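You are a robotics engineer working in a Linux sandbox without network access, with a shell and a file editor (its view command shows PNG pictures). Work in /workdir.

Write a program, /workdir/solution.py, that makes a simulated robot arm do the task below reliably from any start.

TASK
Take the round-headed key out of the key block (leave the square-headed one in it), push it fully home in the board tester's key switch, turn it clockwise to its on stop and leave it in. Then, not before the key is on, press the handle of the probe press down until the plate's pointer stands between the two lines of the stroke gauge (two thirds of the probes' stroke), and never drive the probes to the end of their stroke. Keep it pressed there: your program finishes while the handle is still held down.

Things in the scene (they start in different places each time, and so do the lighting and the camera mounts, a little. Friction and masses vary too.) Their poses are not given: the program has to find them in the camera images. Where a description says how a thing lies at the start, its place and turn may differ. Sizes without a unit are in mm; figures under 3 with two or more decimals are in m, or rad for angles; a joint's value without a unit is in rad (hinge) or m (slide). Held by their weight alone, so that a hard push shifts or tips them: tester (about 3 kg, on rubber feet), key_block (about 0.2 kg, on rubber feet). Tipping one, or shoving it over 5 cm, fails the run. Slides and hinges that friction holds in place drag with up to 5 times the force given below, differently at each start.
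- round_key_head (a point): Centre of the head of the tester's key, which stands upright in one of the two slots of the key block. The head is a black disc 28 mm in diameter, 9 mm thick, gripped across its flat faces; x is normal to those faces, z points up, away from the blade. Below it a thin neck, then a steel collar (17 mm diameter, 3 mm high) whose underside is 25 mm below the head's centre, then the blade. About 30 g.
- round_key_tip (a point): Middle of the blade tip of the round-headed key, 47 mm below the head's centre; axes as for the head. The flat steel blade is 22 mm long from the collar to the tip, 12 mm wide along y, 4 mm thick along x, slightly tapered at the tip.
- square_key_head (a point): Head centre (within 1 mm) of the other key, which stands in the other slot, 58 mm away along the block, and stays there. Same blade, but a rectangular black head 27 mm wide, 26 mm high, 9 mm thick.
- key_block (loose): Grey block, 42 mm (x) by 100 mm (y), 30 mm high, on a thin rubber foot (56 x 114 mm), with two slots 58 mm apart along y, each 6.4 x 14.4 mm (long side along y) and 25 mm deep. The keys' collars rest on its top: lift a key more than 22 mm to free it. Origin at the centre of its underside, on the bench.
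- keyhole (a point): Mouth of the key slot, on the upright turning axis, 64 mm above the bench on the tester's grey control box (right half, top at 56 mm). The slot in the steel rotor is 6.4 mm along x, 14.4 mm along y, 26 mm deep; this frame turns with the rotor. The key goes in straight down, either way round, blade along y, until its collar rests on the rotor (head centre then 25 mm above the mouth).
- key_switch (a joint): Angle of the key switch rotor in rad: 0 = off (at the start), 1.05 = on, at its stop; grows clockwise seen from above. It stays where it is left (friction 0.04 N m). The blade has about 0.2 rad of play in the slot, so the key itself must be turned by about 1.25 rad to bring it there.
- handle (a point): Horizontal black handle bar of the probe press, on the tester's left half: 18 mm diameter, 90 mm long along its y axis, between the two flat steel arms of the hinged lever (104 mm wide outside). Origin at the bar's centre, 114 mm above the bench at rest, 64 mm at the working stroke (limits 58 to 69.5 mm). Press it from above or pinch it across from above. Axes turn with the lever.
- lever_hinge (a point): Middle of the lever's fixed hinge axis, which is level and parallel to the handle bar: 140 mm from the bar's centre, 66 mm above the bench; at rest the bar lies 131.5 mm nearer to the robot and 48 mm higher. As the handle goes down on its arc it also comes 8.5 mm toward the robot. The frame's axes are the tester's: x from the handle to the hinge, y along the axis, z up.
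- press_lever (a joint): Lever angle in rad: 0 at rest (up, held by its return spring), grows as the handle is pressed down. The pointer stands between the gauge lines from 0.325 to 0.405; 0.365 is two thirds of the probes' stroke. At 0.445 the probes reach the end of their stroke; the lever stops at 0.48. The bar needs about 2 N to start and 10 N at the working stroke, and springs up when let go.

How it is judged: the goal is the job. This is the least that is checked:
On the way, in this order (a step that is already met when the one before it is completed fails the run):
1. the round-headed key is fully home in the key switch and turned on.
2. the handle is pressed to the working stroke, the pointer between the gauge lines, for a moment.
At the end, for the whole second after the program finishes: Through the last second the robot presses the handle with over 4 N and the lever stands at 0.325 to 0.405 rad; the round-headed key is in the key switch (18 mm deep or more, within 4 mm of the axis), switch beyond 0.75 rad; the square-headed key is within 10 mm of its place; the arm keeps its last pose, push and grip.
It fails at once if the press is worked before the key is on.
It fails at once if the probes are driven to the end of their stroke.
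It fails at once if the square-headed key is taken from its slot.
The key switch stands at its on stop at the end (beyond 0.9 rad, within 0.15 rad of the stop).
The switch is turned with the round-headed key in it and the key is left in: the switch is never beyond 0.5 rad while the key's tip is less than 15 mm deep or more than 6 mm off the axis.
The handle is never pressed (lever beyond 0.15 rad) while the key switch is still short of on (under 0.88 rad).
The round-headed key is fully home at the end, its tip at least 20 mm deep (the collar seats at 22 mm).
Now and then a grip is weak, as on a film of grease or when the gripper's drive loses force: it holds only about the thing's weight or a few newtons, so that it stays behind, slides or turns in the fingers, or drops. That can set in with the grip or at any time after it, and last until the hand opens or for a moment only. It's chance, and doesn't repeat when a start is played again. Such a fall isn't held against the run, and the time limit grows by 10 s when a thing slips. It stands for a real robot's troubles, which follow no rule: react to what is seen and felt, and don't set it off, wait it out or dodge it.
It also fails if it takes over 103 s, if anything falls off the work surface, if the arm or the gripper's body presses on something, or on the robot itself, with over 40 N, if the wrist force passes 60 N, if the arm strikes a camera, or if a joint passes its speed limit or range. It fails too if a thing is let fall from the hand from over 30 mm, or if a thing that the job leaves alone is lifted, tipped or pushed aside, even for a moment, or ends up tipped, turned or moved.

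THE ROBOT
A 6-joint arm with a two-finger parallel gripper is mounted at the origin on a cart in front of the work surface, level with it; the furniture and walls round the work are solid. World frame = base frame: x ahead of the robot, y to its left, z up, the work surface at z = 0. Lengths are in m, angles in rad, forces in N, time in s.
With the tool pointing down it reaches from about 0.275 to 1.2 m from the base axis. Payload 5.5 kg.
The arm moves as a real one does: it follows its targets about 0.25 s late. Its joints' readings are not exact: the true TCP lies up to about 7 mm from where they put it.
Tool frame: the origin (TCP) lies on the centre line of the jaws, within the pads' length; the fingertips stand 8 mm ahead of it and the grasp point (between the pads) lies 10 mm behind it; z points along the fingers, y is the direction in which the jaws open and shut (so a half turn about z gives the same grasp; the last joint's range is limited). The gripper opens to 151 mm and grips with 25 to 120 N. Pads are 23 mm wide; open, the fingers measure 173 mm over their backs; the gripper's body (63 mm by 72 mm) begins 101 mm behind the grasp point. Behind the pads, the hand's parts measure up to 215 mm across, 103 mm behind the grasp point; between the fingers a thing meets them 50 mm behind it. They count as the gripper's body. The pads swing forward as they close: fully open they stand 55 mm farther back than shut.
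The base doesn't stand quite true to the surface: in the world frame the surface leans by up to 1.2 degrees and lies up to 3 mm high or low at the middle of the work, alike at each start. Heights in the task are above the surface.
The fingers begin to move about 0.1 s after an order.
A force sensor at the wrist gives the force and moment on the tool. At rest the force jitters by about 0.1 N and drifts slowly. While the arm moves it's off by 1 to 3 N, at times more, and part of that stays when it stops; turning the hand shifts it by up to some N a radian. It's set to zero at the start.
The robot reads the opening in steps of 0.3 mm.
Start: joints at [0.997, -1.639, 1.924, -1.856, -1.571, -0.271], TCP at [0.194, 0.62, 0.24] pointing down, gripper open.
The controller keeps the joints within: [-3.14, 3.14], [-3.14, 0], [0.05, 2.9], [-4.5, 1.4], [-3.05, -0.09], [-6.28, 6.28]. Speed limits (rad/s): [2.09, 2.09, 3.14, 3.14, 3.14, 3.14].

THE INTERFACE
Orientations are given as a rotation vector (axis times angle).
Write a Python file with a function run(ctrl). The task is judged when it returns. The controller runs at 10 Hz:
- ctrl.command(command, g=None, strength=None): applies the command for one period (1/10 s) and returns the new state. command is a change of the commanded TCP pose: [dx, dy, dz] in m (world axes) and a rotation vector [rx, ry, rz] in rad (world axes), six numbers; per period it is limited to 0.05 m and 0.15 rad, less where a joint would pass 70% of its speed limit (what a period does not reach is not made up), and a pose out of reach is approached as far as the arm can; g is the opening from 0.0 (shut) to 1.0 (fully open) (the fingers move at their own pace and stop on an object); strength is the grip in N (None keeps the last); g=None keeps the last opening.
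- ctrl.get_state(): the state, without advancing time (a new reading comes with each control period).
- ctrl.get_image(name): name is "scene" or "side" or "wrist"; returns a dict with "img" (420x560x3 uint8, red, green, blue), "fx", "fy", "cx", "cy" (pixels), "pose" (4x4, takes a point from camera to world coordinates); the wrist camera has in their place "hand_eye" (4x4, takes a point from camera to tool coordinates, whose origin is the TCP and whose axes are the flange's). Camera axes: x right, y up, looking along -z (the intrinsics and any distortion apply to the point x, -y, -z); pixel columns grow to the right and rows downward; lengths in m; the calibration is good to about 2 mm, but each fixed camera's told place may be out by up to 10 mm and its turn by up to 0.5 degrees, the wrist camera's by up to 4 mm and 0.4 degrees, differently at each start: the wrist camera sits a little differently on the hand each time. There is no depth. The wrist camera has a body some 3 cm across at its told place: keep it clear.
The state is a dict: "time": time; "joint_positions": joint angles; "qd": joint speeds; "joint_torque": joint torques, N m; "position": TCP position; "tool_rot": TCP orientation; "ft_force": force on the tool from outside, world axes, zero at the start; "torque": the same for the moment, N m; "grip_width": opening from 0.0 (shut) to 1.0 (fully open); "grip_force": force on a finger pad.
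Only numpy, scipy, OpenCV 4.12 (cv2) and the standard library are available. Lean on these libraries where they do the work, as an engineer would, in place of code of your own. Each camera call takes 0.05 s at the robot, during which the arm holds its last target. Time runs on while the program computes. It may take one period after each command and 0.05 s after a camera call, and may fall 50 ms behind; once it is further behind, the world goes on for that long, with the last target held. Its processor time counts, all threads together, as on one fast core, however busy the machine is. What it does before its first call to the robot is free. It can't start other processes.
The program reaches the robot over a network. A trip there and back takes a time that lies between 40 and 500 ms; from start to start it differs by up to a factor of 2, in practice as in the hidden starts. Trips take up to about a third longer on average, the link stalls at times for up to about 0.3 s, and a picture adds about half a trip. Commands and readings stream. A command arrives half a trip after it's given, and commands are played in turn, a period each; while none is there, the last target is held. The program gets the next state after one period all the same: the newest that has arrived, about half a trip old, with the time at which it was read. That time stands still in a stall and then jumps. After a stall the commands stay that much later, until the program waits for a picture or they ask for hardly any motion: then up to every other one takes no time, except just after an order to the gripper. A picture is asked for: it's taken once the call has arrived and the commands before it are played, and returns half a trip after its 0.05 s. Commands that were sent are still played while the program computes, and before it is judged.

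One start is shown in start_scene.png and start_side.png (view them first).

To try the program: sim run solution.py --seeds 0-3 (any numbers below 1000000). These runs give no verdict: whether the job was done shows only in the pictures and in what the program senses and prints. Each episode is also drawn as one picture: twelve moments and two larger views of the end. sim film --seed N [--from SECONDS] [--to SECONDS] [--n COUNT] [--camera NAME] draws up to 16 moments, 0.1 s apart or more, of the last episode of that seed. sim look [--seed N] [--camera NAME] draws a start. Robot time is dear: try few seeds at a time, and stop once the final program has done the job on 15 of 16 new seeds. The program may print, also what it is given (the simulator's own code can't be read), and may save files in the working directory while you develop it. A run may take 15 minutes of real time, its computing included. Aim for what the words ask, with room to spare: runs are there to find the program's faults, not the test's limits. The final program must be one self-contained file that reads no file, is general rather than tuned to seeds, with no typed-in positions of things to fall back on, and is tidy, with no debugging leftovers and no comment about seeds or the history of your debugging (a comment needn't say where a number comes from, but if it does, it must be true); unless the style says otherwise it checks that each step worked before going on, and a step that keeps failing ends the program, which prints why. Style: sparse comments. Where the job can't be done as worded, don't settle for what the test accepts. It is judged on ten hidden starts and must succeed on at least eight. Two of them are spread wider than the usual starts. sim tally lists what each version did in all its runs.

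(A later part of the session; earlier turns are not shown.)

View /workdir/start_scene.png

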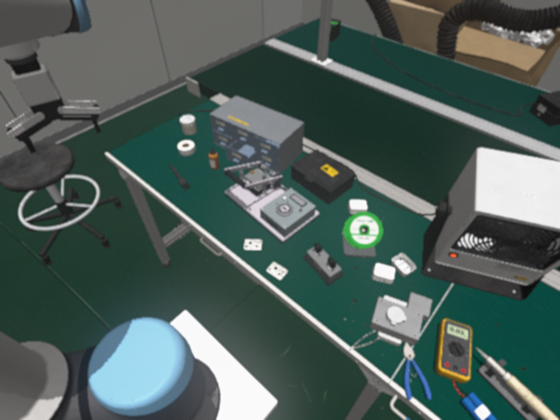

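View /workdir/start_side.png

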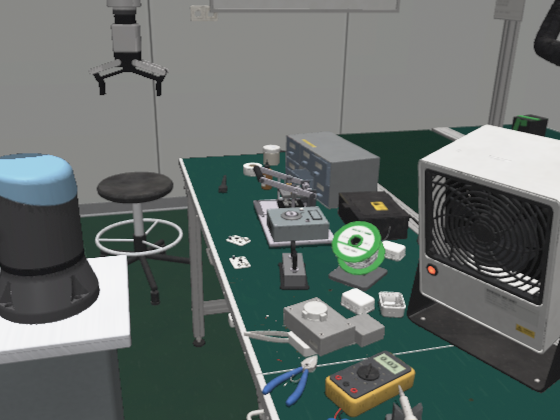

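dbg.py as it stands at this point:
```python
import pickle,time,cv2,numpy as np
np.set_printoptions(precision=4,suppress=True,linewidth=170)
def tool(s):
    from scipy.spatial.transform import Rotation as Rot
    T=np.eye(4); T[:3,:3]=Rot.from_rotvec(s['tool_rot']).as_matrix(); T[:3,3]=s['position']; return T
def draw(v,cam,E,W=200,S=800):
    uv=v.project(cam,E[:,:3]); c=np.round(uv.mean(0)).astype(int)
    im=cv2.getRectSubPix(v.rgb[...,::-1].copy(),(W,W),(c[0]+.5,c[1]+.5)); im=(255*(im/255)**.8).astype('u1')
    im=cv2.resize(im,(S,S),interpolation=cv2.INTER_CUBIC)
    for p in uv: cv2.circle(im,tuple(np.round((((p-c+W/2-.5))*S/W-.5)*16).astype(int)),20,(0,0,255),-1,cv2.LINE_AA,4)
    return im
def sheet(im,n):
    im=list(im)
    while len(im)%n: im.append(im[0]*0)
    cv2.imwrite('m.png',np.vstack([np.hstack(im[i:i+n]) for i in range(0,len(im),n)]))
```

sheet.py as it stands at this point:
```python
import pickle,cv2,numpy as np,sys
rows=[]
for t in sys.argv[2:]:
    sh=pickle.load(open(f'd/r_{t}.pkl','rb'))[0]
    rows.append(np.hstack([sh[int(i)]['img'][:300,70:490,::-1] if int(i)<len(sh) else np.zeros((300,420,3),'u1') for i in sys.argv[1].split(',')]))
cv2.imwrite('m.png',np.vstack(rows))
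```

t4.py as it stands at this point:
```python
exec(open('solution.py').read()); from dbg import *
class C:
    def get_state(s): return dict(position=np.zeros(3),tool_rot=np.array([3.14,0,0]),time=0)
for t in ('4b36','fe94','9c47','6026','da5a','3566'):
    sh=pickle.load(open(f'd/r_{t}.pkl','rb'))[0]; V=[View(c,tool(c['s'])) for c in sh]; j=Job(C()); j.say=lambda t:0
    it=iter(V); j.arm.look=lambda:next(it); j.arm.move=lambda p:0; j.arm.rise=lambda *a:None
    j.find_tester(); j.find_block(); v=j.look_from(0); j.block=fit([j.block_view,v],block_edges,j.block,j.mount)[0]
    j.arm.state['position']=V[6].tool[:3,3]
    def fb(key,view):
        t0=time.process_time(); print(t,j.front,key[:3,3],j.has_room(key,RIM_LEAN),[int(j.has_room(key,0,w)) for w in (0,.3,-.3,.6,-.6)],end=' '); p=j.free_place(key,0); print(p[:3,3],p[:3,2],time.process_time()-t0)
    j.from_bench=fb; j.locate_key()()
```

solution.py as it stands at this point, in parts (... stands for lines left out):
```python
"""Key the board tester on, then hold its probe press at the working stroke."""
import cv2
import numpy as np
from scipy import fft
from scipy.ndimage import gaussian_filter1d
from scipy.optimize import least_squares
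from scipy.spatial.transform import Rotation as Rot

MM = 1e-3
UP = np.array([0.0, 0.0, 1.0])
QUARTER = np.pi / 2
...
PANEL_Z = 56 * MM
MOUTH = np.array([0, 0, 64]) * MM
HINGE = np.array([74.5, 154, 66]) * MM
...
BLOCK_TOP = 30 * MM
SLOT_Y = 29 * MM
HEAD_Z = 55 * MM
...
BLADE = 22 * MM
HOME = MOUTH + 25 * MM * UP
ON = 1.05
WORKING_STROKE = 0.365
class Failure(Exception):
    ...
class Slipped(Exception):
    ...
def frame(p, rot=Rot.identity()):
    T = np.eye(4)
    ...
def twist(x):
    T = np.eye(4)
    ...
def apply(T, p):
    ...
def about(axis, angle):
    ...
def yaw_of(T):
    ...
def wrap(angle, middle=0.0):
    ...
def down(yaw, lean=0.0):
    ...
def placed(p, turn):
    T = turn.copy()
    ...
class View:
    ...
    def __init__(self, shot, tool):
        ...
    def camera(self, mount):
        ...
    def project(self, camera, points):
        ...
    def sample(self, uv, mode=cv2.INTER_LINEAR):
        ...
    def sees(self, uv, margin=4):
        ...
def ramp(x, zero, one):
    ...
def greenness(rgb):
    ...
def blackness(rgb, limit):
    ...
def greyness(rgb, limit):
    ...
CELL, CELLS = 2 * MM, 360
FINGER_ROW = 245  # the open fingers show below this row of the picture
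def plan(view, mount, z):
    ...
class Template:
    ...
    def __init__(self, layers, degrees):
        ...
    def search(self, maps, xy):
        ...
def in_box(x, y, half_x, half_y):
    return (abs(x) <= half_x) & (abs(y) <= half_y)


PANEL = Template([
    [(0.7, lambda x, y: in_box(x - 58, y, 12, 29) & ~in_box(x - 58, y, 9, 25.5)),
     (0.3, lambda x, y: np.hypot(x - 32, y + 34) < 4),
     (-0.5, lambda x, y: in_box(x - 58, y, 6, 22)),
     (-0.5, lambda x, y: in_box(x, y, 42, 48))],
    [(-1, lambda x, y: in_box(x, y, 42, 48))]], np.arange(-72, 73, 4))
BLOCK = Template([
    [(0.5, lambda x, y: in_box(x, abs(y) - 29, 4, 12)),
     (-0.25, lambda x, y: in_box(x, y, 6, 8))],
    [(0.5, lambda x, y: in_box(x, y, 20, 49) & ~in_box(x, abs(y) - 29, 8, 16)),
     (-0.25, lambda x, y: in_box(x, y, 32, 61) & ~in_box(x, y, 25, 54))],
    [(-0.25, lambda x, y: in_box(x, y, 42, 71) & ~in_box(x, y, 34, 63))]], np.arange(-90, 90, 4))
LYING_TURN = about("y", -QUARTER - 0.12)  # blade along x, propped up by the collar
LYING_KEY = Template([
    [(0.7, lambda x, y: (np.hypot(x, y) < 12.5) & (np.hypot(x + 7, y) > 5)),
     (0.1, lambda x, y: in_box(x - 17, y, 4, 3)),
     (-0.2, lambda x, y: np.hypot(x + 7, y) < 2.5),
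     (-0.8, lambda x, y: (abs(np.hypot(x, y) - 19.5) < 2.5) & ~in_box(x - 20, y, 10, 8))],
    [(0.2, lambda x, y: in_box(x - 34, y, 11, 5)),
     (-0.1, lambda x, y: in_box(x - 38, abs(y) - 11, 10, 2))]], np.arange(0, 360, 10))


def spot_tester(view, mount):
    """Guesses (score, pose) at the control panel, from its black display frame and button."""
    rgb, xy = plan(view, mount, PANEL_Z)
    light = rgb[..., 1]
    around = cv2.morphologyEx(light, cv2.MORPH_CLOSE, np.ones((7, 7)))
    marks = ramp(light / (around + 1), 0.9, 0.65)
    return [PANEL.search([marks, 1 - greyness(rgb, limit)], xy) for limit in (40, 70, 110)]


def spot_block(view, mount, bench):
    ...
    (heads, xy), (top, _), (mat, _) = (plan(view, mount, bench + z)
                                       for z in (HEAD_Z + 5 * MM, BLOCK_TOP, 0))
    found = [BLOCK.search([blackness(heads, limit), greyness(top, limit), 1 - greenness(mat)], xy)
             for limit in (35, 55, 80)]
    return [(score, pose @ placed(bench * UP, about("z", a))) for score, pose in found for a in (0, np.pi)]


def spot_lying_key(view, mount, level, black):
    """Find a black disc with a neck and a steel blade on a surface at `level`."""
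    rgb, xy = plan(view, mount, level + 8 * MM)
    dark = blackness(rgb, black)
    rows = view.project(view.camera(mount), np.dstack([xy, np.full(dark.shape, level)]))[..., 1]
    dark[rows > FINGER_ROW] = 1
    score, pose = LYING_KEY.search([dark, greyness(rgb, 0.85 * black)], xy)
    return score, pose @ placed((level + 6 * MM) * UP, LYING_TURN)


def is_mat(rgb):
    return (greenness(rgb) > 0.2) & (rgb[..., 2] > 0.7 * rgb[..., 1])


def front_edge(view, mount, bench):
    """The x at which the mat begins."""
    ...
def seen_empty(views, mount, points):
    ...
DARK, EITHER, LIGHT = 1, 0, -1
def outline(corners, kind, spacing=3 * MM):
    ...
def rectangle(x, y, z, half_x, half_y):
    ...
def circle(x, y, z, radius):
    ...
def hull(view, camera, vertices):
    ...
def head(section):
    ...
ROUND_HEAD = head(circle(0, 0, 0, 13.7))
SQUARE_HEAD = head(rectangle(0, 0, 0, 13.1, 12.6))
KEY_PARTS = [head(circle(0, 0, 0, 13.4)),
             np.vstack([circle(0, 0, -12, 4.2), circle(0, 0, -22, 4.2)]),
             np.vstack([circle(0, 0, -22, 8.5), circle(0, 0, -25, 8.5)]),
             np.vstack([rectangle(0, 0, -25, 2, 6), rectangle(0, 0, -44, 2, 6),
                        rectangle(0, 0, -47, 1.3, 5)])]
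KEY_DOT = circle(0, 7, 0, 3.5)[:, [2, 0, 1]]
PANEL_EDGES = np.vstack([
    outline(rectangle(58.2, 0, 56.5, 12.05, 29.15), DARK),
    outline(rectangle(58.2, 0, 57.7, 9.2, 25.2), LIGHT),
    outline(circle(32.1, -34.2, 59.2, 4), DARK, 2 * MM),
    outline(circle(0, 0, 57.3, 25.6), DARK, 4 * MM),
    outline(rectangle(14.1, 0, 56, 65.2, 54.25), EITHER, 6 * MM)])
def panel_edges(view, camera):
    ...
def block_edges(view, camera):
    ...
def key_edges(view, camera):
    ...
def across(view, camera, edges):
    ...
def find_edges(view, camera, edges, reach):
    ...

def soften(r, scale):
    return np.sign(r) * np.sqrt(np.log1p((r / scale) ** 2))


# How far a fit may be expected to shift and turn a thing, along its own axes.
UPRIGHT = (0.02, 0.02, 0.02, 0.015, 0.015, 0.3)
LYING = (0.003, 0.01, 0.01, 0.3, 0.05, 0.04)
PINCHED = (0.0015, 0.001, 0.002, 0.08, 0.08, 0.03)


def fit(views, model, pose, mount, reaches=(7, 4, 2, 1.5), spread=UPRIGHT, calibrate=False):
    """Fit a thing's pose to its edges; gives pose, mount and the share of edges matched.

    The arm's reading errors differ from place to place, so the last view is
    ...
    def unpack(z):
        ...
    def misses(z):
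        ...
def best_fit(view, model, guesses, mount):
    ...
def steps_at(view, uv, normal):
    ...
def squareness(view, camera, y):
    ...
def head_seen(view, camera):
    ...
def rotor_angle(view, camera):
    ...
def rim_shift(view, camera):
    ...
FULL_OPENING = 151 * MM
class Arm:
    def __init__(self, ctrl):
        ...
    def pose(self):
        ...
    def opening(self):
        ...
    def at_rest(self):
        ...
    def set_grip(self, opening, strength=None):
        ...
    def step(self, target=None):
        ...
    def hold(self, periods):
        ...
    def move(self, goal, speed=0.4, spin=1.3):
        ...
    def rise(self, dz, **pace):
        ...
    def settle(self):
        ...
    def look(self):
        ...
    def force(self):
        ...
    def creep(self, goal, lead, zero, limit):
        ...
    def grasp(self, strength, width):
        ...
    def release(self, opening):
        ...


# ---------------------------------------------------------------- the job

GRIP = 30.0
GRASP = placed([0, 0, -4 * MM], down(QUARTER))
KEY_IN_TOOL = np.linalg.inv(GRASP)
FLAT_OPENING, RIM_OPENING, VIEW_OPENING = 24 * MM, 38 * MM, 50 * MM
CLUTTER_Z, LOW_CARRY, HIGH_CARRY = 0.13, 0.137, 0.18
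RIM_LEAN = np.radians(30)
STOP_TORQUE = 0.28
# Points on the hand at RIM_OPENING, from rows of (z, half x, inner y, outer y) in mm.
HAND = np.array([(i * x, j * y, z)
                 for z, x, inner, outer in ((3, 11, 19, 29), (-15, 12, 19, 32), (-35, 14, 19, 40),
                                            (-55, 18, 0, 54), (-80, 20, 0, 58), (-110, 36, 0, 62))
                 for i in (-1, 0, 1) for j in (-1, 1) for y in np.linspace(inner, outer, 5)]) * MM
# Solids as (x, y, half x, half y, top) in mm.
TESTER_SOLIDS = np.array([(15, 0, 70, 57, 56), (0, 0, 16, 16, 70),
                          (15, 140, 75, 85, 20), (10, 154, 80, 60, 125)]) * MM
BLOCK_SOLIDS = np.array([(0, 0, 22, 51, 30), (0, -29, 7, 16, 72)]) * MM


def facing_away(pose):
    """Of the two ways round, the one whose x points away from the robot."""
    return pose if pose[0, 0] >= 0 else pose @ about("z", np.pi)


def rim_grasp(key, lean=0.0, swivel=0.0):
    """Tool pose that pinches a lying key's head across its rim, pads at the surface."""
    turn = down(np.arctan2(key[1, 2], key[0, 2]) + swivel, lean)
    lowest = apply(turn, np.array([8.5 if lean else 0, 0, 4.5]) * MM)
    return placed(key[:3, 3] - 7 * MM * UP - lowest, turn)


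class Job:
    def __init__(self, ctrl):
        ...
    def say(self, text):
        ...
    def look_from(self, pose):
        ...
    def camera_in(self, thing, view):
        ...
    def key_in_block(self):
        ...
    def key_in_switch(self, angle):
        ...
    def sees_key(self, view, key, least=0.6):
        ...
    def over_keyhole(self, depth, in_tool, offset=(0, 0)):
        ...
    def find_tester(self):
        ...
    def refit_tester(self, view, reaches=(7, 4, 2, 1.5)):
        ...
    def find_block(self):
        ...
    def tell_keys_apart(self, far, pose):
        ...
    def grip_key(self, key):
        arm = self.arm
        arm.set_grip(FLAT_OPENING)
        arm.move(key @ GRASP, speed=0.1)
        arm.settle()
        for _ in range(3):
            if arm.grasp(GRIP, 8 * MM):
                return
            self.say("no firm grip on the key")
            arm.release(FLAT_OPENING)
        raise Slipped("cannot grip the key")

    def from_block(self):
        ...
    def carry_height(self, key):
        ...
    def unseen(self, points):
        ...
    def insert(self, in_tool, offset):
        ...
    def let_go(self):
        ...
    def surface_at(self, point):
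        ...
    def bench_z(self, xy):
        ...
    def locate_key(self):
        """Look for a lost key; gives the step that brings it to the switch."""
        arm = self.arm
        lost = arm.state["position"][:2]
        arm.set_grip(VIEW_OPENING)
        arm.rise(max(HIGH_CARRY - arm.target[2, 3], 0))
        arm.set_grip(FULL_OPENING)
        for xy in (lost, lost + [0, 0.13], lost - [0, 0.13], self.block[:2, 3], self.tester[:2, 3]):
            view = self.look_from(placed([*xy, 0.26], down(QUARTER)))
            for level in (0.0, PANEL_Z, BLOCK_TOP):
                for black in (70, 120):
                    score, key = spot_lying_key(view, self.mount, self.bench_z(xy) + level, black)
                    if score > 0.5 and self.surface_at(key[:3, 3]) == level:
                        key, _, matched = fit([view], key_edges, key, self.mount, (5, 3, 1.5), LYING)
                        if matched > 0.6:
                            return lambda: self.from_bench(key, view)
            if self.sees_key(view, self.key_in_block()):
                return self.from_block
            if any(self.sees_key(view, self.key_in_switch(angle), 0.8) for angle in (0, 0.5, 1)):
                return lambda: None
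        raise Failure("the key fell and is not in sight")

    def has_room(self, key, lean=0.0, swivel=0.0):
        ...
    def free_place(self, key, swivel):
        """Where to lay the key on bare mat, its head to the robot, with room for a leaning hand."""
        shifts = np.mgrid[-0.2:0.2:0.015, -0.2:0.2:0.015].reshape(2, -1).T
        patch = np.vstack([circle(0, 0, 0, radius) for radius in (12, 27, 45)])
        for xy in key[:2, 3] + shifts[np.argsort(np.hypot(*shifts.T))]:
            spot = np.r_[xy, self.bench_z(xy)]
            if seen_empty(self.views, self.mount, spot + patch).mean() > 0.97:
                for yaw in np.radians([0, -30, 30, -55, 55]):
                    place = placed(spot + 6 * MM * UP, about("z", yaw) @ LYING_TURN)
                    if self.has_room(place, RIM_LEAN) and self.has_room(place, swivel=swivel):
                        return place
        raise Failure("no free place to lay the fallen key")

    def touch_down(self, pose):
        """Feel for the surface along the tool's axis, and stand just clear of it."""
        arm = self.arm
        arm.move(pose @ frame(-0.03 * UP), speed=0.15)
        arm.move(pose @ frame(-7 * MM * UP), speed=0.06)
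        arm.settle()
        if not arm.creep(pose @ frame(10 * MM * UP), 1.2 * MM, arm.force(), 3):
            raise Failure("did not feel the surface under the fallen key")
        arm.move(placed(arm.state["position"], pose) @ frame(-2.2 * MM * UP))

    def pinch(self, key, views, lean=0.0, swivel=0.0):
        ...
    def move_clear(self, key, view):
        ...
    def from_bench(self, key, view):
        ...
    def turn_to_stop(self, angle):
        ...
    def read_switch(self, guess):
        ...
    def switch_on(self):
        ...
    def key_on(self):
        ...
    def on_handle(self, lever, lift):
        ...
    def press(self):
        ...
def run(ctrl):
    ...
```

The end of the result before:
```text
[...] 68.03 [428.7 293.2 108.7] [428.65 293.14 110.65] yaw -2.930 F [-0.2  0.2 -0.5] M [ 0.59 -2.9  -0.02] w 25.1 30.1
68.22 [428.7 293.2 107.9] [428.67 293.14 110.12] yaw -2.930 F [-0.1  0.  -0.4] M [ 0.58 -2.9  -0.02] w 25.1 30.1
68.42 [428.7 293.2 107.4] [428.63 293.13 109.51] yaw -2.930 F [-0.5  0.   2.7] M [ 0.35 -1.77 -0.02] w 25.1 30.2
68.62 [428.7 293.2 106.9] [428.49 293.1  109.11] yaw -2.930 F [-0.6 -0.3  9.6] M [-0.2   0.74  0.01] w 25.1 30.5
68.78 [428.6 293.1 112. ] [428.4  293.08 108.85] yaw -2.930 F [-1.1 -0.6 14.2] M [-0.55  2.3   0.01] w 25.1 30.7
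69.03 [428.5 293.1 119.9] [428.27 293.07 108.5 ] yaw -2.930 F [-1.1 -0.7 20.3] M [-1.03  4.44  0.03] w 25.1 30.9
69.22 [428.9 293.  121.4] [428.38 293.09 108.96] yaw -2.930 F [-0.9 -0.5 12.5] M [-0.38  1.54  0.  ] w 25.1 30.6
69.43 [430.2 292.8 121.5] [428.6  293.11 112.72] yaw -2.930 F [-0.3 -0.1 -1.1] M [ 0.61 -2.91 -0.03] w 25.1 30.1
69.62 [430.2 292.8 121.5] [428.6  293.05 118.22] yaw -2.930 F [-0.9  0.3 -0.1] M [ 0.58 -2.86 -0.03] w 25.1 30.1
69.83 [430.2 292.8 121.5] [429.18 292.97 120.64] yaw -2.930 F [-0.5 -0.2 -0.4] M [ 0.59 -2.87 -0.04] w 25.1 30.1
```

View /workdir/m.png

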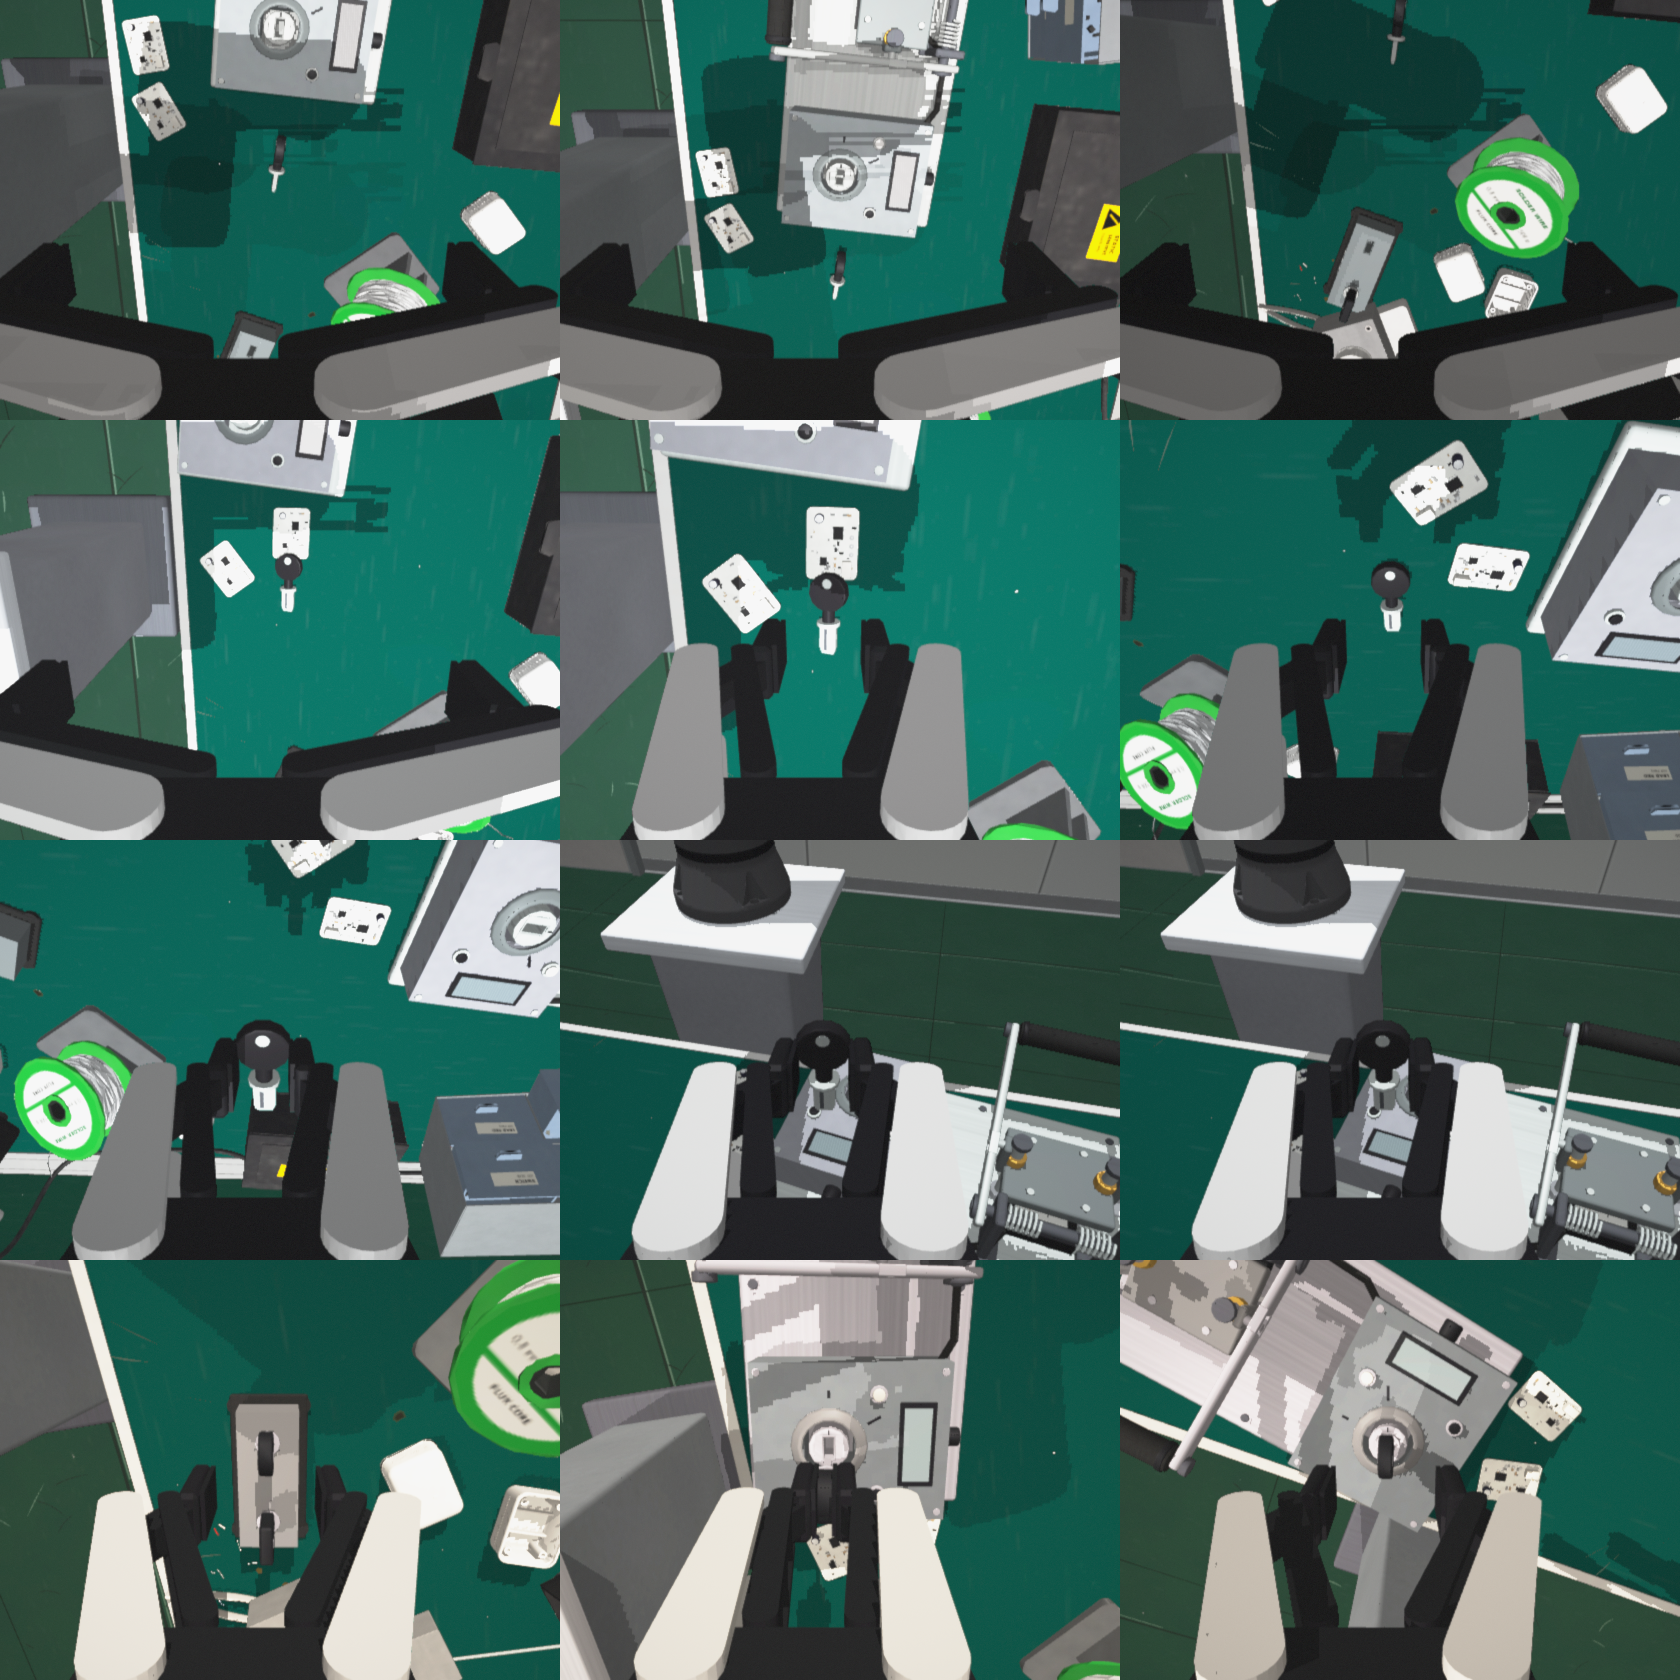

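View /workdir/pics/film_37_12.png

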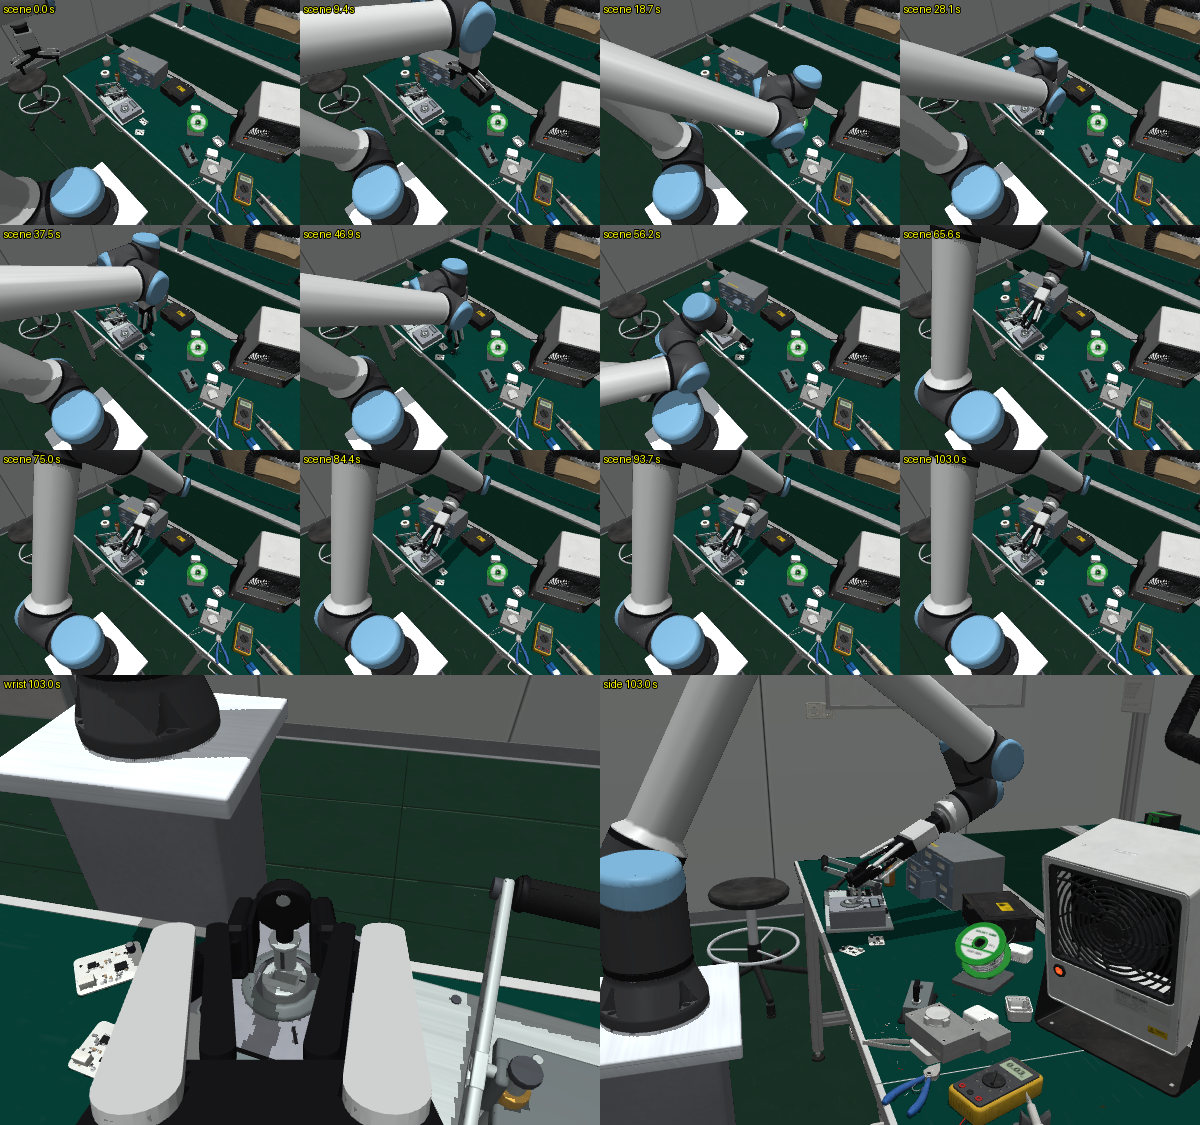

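```bash
cd /workdir; cat > t10.py <<'E'
exec(open('solution.py').read()); from dbg import *
class C:
    def get_state(s): return dict(position=np.zeros(3),tool_rot=np.array([3.14,0,0]),time=0)
ims=[]
for t in ('7cf8','7341'):
    sh,log=pickle.load(open(f'd/r_{t}.pkl','rb')); V=[View(c,tool(c['s'])) for c in sh]; j=Job(C()); j.say=lambda t:0
    it=iter(V); j.arm.look=lambda:next(it); j.arm.move=lambda p:0; j.arm.rise=lambda p:0
    j.find_tester(); j.find_block(); v=j.look_from(0); j.block=fit([j.block_view,v],block_edges,j.block,j.mount)[0]
    print(yaw_of(j.tester),[round(c['s']['time'],1) for c in sh]); j.arm.state['position']=V[6].tool[:3,3]; j.from_bench=lambda k,v:k; k=j.locate_key()()
    k,_,q=fit(V[6:8],key_edges,k,j.mount,(14,8,4,1.5),LYING); print(k[:3],q,j.bench_z(k[:2,3]))
    ev=[(tool(log[i+2][0]),kw) for i,(s,p,c,kw) in enumerate(log) if kw and s['time']>sh[7]['s']['time']]
    k=ev[1][0]@np.linalg.inv(ev[0][0])@k; print(k[:3]); c=np.linalg.inv(k)@V[8].camera(j.mount); ims.append(draw(V[8],c,key_edges(V[8],c),100,400))
    k,_,q=fit(V[8:9],key_edges,k,j.mount,(14,8,4,1.5),LYING); print(k[:3],q); c=np.linalg.inv(k)@V[8].camera(j.mount); ims.append(draw(V[8],c,key_edges(V[8],c),100,400))
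    g=[e for e in ev if e[1]['g']==0][1][0]; it_=np.linalg.inv(g)@k; print(it_[:3]);  c=np.linalg.inv(V[9].tool@it_)@V[9].camera(j.mount); ims.append(draw(V[9],c,key_edges(V[9],c),120,400))
    k,_,q=fit(V[9:10],key_edges,V[9].tool@it_,j.mount,(6,3,1.5),PINCHED); print((np.linalg.inv(V[9].tool)@k)[:3],q); c=np.linalg.inv(k)@V[9].camera(j.mount); ims.append(draw(V[9],c,key_edges(V[9],c),120,400))
    T,_,q=fit([j.tester_view,V[10]],panel_edges,j.tester,j.mount,(20,12,6,3,1.5)); print('T',(np.linalg.inv(j.tester)@T)[:3],q)
    for TT in (j.tester,T): ims.append(draw(V[10],np.linalg.inv(TT)@V[10].camera(j.mount),PANEL_EDGES,200,400))
    ims+= [ims[0]*0]*2
sheet(ims,4)
E
python3 t10.py
```

View /workdir/m.png

```text
-0.13589434163315847 [2.7, 4.8, 7.7, 10.5, 12.7, 15.8, 24.0, 26.3, 48.4, 57.1, 61.0]
[[-0.1895  0.9818  0.0124  0.4602]
 [-0.0298 -0.0183  0.9994  0.1521]
 [ 0.9814  0.189   0.0328  0.0165]] 0.8775510204081632 0.0071392932337897615
[[ 0.0314  0.006  -0.9995  0.4697]
 [-0.189   0.982  -0.      0.1155]
 [ 0.9815  0.1889  0.0319  0.018 ]]
[[-0.0188 -0.0356 -0.9992  0.4736]
 [-0.325   0.9453 -0.0275  0.1176]
 [ 0.9455  0.3242 -0.0294  0.0106]] 0.6307692307692307
[[-0.4491 -0.1543  0.8801  0.0051]
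 [-0.3246  0.9459  0.0002 -0.    ]
 [-0.8325 -0.2856 -0.4748  0.0017]]
[[-0.4475 -0.1777  0.8764  0.0045]
 [-0.3411  0.9399  0.0164  0.0005]
 [-0.8267 -0.2916 -0.4812  0.0022]] 0.45901639344262296
T [[ 1.     -0.0006 -0.0023  0.0015]
 [ 0.0006  1.     -0.0012  0.0004]
 [ 0.0023  0.0012  1.     -0.0015]] 0.452991452991453
0.027803054595093437 [2.6, 4.7, 7.4, 9.6, 11.8, 14.6, 22.2, 26.9, 48.1, 48.7, 57.7, 61.8, 77.3, 87.3]
[[-0.006  -0.9963 -0.086   0.4617]
 [-0.1007  0.0862 -0.9912  0.0008]
 [ 0.9949  0.0027 -0.1008  0.0151]] 0.9328859060402684 0.006412920556125927
[[-0.1008 -0.0003 -0.9949  0.4567]
 [-0.0028  1.     -0.0001 -0.0016]
 [ 0.9949  0.0028 -0.1008  0.0165]]
[[-0.1276  0.0019 -0.9918  0.4542]
 [-0.0102  0.9999  0.0033 -0.0016]
 [ 0.9918  0.0105 -0.1276  0.0123]] 0.9558823529411765
[[-0.3854 -0.0041  0.9227  0.0052]
 [-0.0107  0.9999 -0.      0.0001]
 [-0.9227 -0.0098 -0.3855 -0.001 ]]
[[-0.3871 -0.009   0.922   0.0043]
 [ 0.0016  0.9999  0.0104 -0.0001]
 [-0.9221  0.0055 -0.387   0.0007]] 0.15079365079365079
T [[ 0.9999 -0.0022 -0.0111 -0.0017]
 [ 0.0021  1.     -0.0058  0.0004]
 [ 0.0111  0.0058  0.9999 -0.0003]] 0.8803418803418803
```

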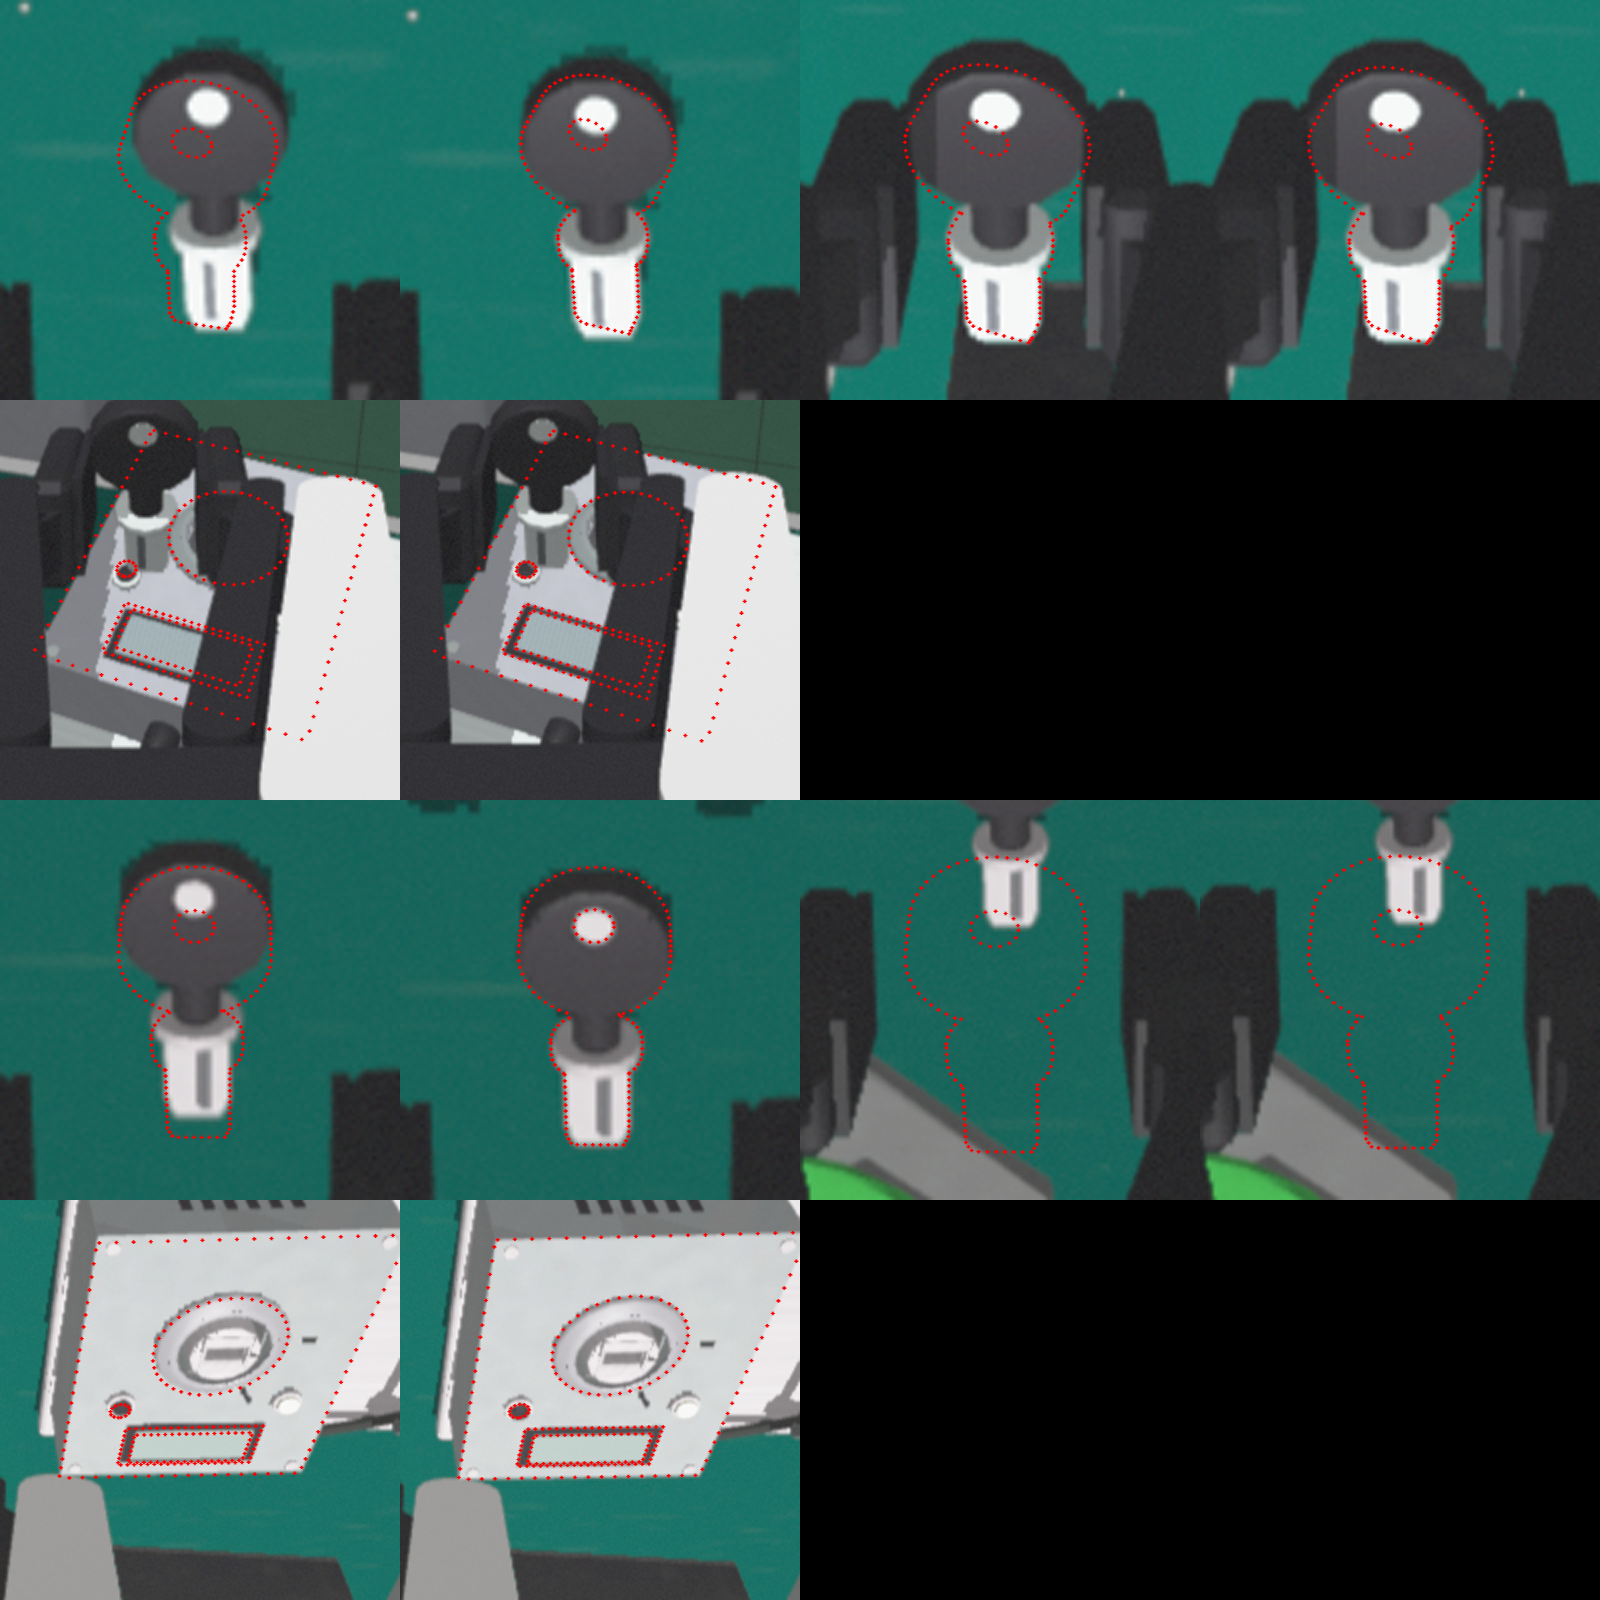

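```bash
cd /workdir; python3 - <<'E'
s=open('vis.py').read()
s=s.replace('import cv2\n','from typing import NamedTuple\n\nimport cv2\n',1)
a=s.index('LYING_TURN = '); b=s.index('def spot_tester')
s=s[:a]+'''

class Rest(NamedTuple):
    """A way for a fallen key to lie, blade along x, and how it is pinched then."""
    turn: np.ndarray
    height: float  # of the head's centre
    template: Template
    spread: tuple
    jaw_axis: int
    width: float
    opening: float
    swivels: tuple


FLAT = Rest(about("y", -QUARTER - 0.12), 6 * MM, Template([
    [(0.7, lambda x, y: (np.hypot(x, y) < 12.5) & (np.hypot(x + 7, y) > 5)),
     (0.1, lambda x, y: in_box(x - 17, y, 4, 3)),
     (-0.2, lambda x, y: np.hypot(x + 7, y) < 2.5),
     (-0.8, lambda x, y: (abs(np.hypot(x, y) - 19.5) < 2.5) & ~in_box(x - 20, y, 10, 8))],
    [(0.2, lambda x, y: in_box(x - 34, y, 11, 5)),
     (-0.1, lambda x, y: in_box(x - 38, abs(y) - 11, 10, 2))]], np.arange(0, 360, 10)),
    (0.003, 0.01, 0.01, 0.3, 0.05, 0.04), 1, 27 * MM, 38 * MM, (0, 0.3, -0.3, 0.6, -0.6))
ON_EDGE = Rest(about("y", 0.18 - QUARTER) @ about("z", QUARTER), 14 * MM, Template([
    [(0.6, lambda x, y: in_box(x - 3, y, 15, 3)),
     (-0.3, lambda x, y: in_box(x - 34, y, 10, 4)),
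     (-0.6, lambda x, y: in_box(x, abs(y) - 14, 16, 2))],
    [(0.3, lambda x, y: in_box(x - 35, y, 10, 1.5)),
     (0.1, lambda x, y: in_box(x - 24, y, 1.5, 7)),
     (-0.25, lambda x, y: in_box(x - 38, abs(y) - 8, 9, 2))]], np.arange(0, 360, 6)),
    (0.01, 0.003, 0.01, 0.04, 0.3, 0.04), 0, 8 * MM, 26 * MM, (0,))


def rest_of(key):
    return FLAT if abs(key[2, 0]) > 0.7 else ON_EDGE


'''+s[b:]
a=s.index('def spot_lying_key'); b=s.index('def is_mat')
s=s[:a]+'''def spot_fallen_key(view, mount, level):
    """Guesses at a black head with a steel blade, lying on a surface at `level`."""
    for rest in (FLAT, ON_EDGE):
        rgb, xy = plan(view, mount, level + rest.height + 2 * MM)
        rows = view.project(view.camera(mount), np.dstack([xy, np.full((CELLS, CELLS), level)]))[..., 1]
        for limit in (70, 120):
            dark = np.where(rows > FINGER_ROW, 1, blackness(rgb, limit))
            score, pose = rest.template.search([dark, greyness(rgb, 0.85 * limit)], xy)
            yield score, pose @ placed((level + rest.height) * UP, rest.turn)


'''+s[b:]
s=s.replace("LYING = (0.003, 0.01, 0.01, 0.3, 0.05, 0.04)\n","").replace("PINCHED = (0.0015, 0.001, 0.002, 0.08, 0.08, 0.03)","PINCHED = (0.0015, 0.0015, 0.002, 0.05, 0.05, 0.01)")
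open('vis.py','w').write(s)

s=open('job.py').read()
s=s.replace("FLAT_OPENING, RIM_OPENING, VIEW_OPENING = 24 * MM, 38 * MM, 50 * MM","KEY_OPENING, VIEW_OPENING = 24 * MM, 50 * MM").replace("FLAT_OPENING","KEY_OPENING").replace("RIM_LEAN","LEAN")
s=s.replace("# Points on the hand at RIM_OPENING,","# Points on the hand around a fallen key,")
a=s.index('def rim_grasp'); b=s.index('class Job')
s=s[:a]+'''def pinch_pose(key, lean=0.0, swivel=0.0):
    """Tool pose for a fallen key's head: pads at the surface if it lies flat, else above it."""
    turn = down(np.arctan2(key[1, 2], key[0, 2]) + swivel, lean)
    lowest = apply(turn, np.array([8.5 if lean else 0, 0, 4.5]) * MM)
    return placed(key[:3, 3] - (7 if rest_of(key) is FLAT else 3) * MM * UP - lowest, turn)


'''+s[b:]
a=s.index('            for level in (0.0, PANEL_Z'); b=s.index('        raise Failure("the key fell and is not')
s=s[:a]+'''            if self.sees_key(view, self.key_in_block(), 0.7):
                return self.from_block
            if any(self.sees_key(view, self.key_in_switch(angle), 0.8) for angle in (0, 0.5, 1)):
                return lambda: None
            for level in (0.0, PANEL_Z, BLOCK_TOP):
                fits = [fit([view], key_edges, key, self.mount, (5, 3, 1.5), rest_of(key).spread)
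                        for score, key in spot_fallen_key(view, self.mount, self.bench_z(xy) + level)
                        if score > 0.5 and self.surface_at(key[:3, 3]) == level]
                key, _, matched = max(fits, key=lambda f: f[2], default=(None, None, 0))
                if matched > 0.6:
                    return lambda: self.from_bench(key, view)
'''+s[b:]
s=s.replace("place = placed(spot + 6 * MM * UP, about(\"z\", yaw) @ LYING_TURN)","place = placed(spot + rest_of(key).height * UP, about(\"z\", yaw) @ rest_of(key).turn)")
a=s.index('    def touch_down'); b=s.index('    # Turning')
s=s[:a]+'''    def lower(self, pose, feel):
        """Come in along the tool's axis; with `feel`, on to the surface and just clear of it again."""
        arm = self.arm
        arm.move(pose @ frame(-0.03 * UP), speed=0.15)
        arm.move(pose @ frame(-6 * MM * UP), speed=0.06)
        arm.settle()
        if arm.creep(pose @ frame(10 * MM * feel * UP), 0.8 * MM, arm.force(), 2):
            arm.move(placed(arm.state["position"], pose) @ frame(-2 * MM * UP))
        elif feel:
            raise Failure("did not feel the surface under the fallen key")

    def pinch(self, key, views, lean=0.0, swivel=0.0):
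        """Lift a fallen key; gives its pose in the tool and the tool's height at the pinch."""
        arm, rest = self.arm, rest_of(key)
        grasp = pinch_pose(key, lean, swivel)
        arm.set_grip(38 * MM)
        if views:
            arm.move(placed([*key[:2, 3], HIGH_CARRY], down(yaw_of(grasp))), spin=1.45)
        view = self.look_from(grasp @ frame(-0.1 * UP))
        key, _, matched = fit(views + [view], key_edges, key, self.mount, (14, 8, 4, 1.5), rest.spread)
        if matched < 0.45:
            raise Slipped("lost sight of the fallen key")
        arm.set_grip(rest.opening)
        self.lower(pinch_pose(key, lean, swivel), rest is FLAT)
        grasp = arm.target
        firm = arm.grasp(GRIP, rest.width)
        if not firm:
            arm.release(rest.opening)
        arm.move(grasp @ frame(-0.09 * UP), speed=0.12)
        if not firm:
            raise Slipped("no firm grip on the fallen key")
        arm.rise(max(HIGH_CARRY - arm.target[2, 3], 0))
        # The pads square the head with the jaws.
        in_tool = np.linalg.inv(grasp) @ key
        axis = in_tool[:3, rest.jaw_axis]
        square = Rot.align_vectors([0, np.sign(axis[1]), 0], axis)[0]
        return placed(in_tool[:3, 3], frame(np.zeros(3), square) @ in_tool), grasp[2, 3]

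    def move_clear(self, key, view):
        """With the hand upright, move a fallen key out of a tight spot; gives its new pose."""
        arm = self.arm
        swivel = next((a for a in rest_of(key).swivels if self.has_room(key, swivel=a)), None)
        if swivel is None:
            raise Failure("the fingers have no room around the fallen key")
        place = self.free_place(key, swivel)
        self.say(f"moving it to {place[:2, 3].round(3)}")
        _, z = self.pinch(key, [view], swivel=swivel)
        z += self.bench_z(place[:2, 3]) - self.bench_z(key[:2, 3]) - self.surface_at(key[:3, 3])
        grasp = pinch_pose(place, swivel=swivel)
        arm.move(placed([*grasp[:2, 3], HIGH_CARRY], grasp), speed=0.3, spin=1.45)
        arm.move(placed([*grasp[:2, 3], z + 2 * MM], grasp), speed=0.15)
        arm.settle()
        arm.release(rest_of(key).opening)
        arm.rise(0.08)
        return place

    def from_bench(self, key, view):
        """Take a fallen key with the hand leaning, so that it can be stood up in the switch."""
        arm, views, flat = self.arm, [view], rest_of(key) is FLAT
        self.say(f"the key lies {'flat' if flat else 'on its edge'} at {key[:2, 3].round(3)}")
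        if not self.has_room(key, LEAN):
            key, views = self.move_clear(key, view), []
        in_tool, _ = self.pinch(key, views, LEAN)
        if flat:
            view = arm.look()
            key, _, matched = fit([view], key_edges, view.tool @ in_tool, self.mount, (6, 3, 1.5), PINCHED)
            if matched > 0.45:
                in_tool = np.linalg.inv(view.tool) @ key
        # With the key upright, the wrist has room beyond the tester or on its right.
        side = np.array([1, 0] if flat else [0, -1])
        if self.tester[:3, :2] @ side @ self.over_keyhole(0, in_tool)[:3, 2] > 0:
            in_tool = in_tool @ about("z", np.pi)
        back, upright = self.over_keyhole(-0.085, in_tool, side * (0.09 if flat else 0.14)), self.tester
        arm.move(placed(back[:3, 3], down(yaw_of(back))), speed=0.3, spin=1.45)
        self.refit_tester(self.look_from(back), (20, 12, 6, 3, 1.5))
        arm.move(self.over_keyhole(-0.025, in_tool), speed=0.2)
        for along, across_ in np.array([(0, 0), (1.8, 0), (-1.8, 0), (0, 2), (0, -2), (3.6, 0), (-3.6, 0)]) * MM:
            if self.insert(in_tool, along * side + across_ * side[::-1]):
                self.tester = upright
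                return self.let_go()
        raise Failure("the fallen key does not enter the switch")

'''+s[b:]
s=s.replace("across_","sideways").replace("rim_grasp","pinch_pose")
open('job.py','w').write(s)
s=open('t4.py').read()
s=s.replace("RIM_LEAN","LEAN").replace("'3566')","'3566','ba9f','db79','7cf8')").replace("key[:3,3],","key[:3,3],key[2,:3],").replace("j.locate_key()()","\n    try: j.locate_key()()\n    except Exception as e: print(t,repr(e))")
s=s.replace("; \n","\n")
open('t4.py','w').write(s)
E
cat vis.py arm.py job.py > solution.py; time python3 t4.py
```

```text
4b36 Failure('the key fell and is not in sight')
fe94 0.3559944396130802 [0.4836 0.1024 0.008 ] [ 0.9883  0.0294 -0.1496] False [1, 1, 1, 1, 1] [0.5236 0.0974 0.009 ] [-0.9928  0.     -0.1197] 0.04515210599999975
9c47 0.3560689350872933 [ 0.4251 -0.0824  0.0059] [ 0.995   0.0058 -0.0992] True [1, 1, 1, 1, 1] [ 0.4201 -0.0874  0.0071] [-0.8598 -0.4964 -0.1197] 0.03623860799999967
6026 0.3560015308768262 [0.5013 0.0613 0.0145] [ 0.9939  0.0084 -0.1098] True [1, 1, 1, 1, 1] [0.4963 0.0563 0.0152] [-0.9928  0.     -0.1197] 0.030139292999999512
da5a 0.35597482408747505 [ 0.5596 -0.0187  0.0106] [ 0.9945  0.007  -0.1043] False [0, 0, 0, 0, 0] [ 0.5396 -0.0087  0.0145] [-0.9928  0.     -0.1197] 0.03712330700000166
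3566 0.3580144058763238 [0.4418 0.2947 0.0739] [ 0.9933  0.0963 -0.0641] False [0, 0, 0, 0, 0] [0.4518 0.1847 0.0137] [-0.8598 -0.4964 -0.1197] 0.18807378600000035
ba9f 0.35600557031081004 [0.5111 0.1044 0.0192] [-0.0053 -0.9809  0.1942] True [1, 1, 1, 1, 1] [0.5061 0.0994 0.0189] [-0.9838  0.      0.179 ] 0.029065263999999758
db79 Failure('the key fell and is not in sight')
7cf8 0.3539940312616605 [0.4592 0.1507 0.0154] [0.9994 0.0326 0.0067] True [1, 1, 1, 1, 1] [0.4692 0.1157 0.0131] [-0.9928  0.     -0.1197] 0.04948564899999752

real	0m30.724s
user	0m30.619s
sys	0m1.028s
```

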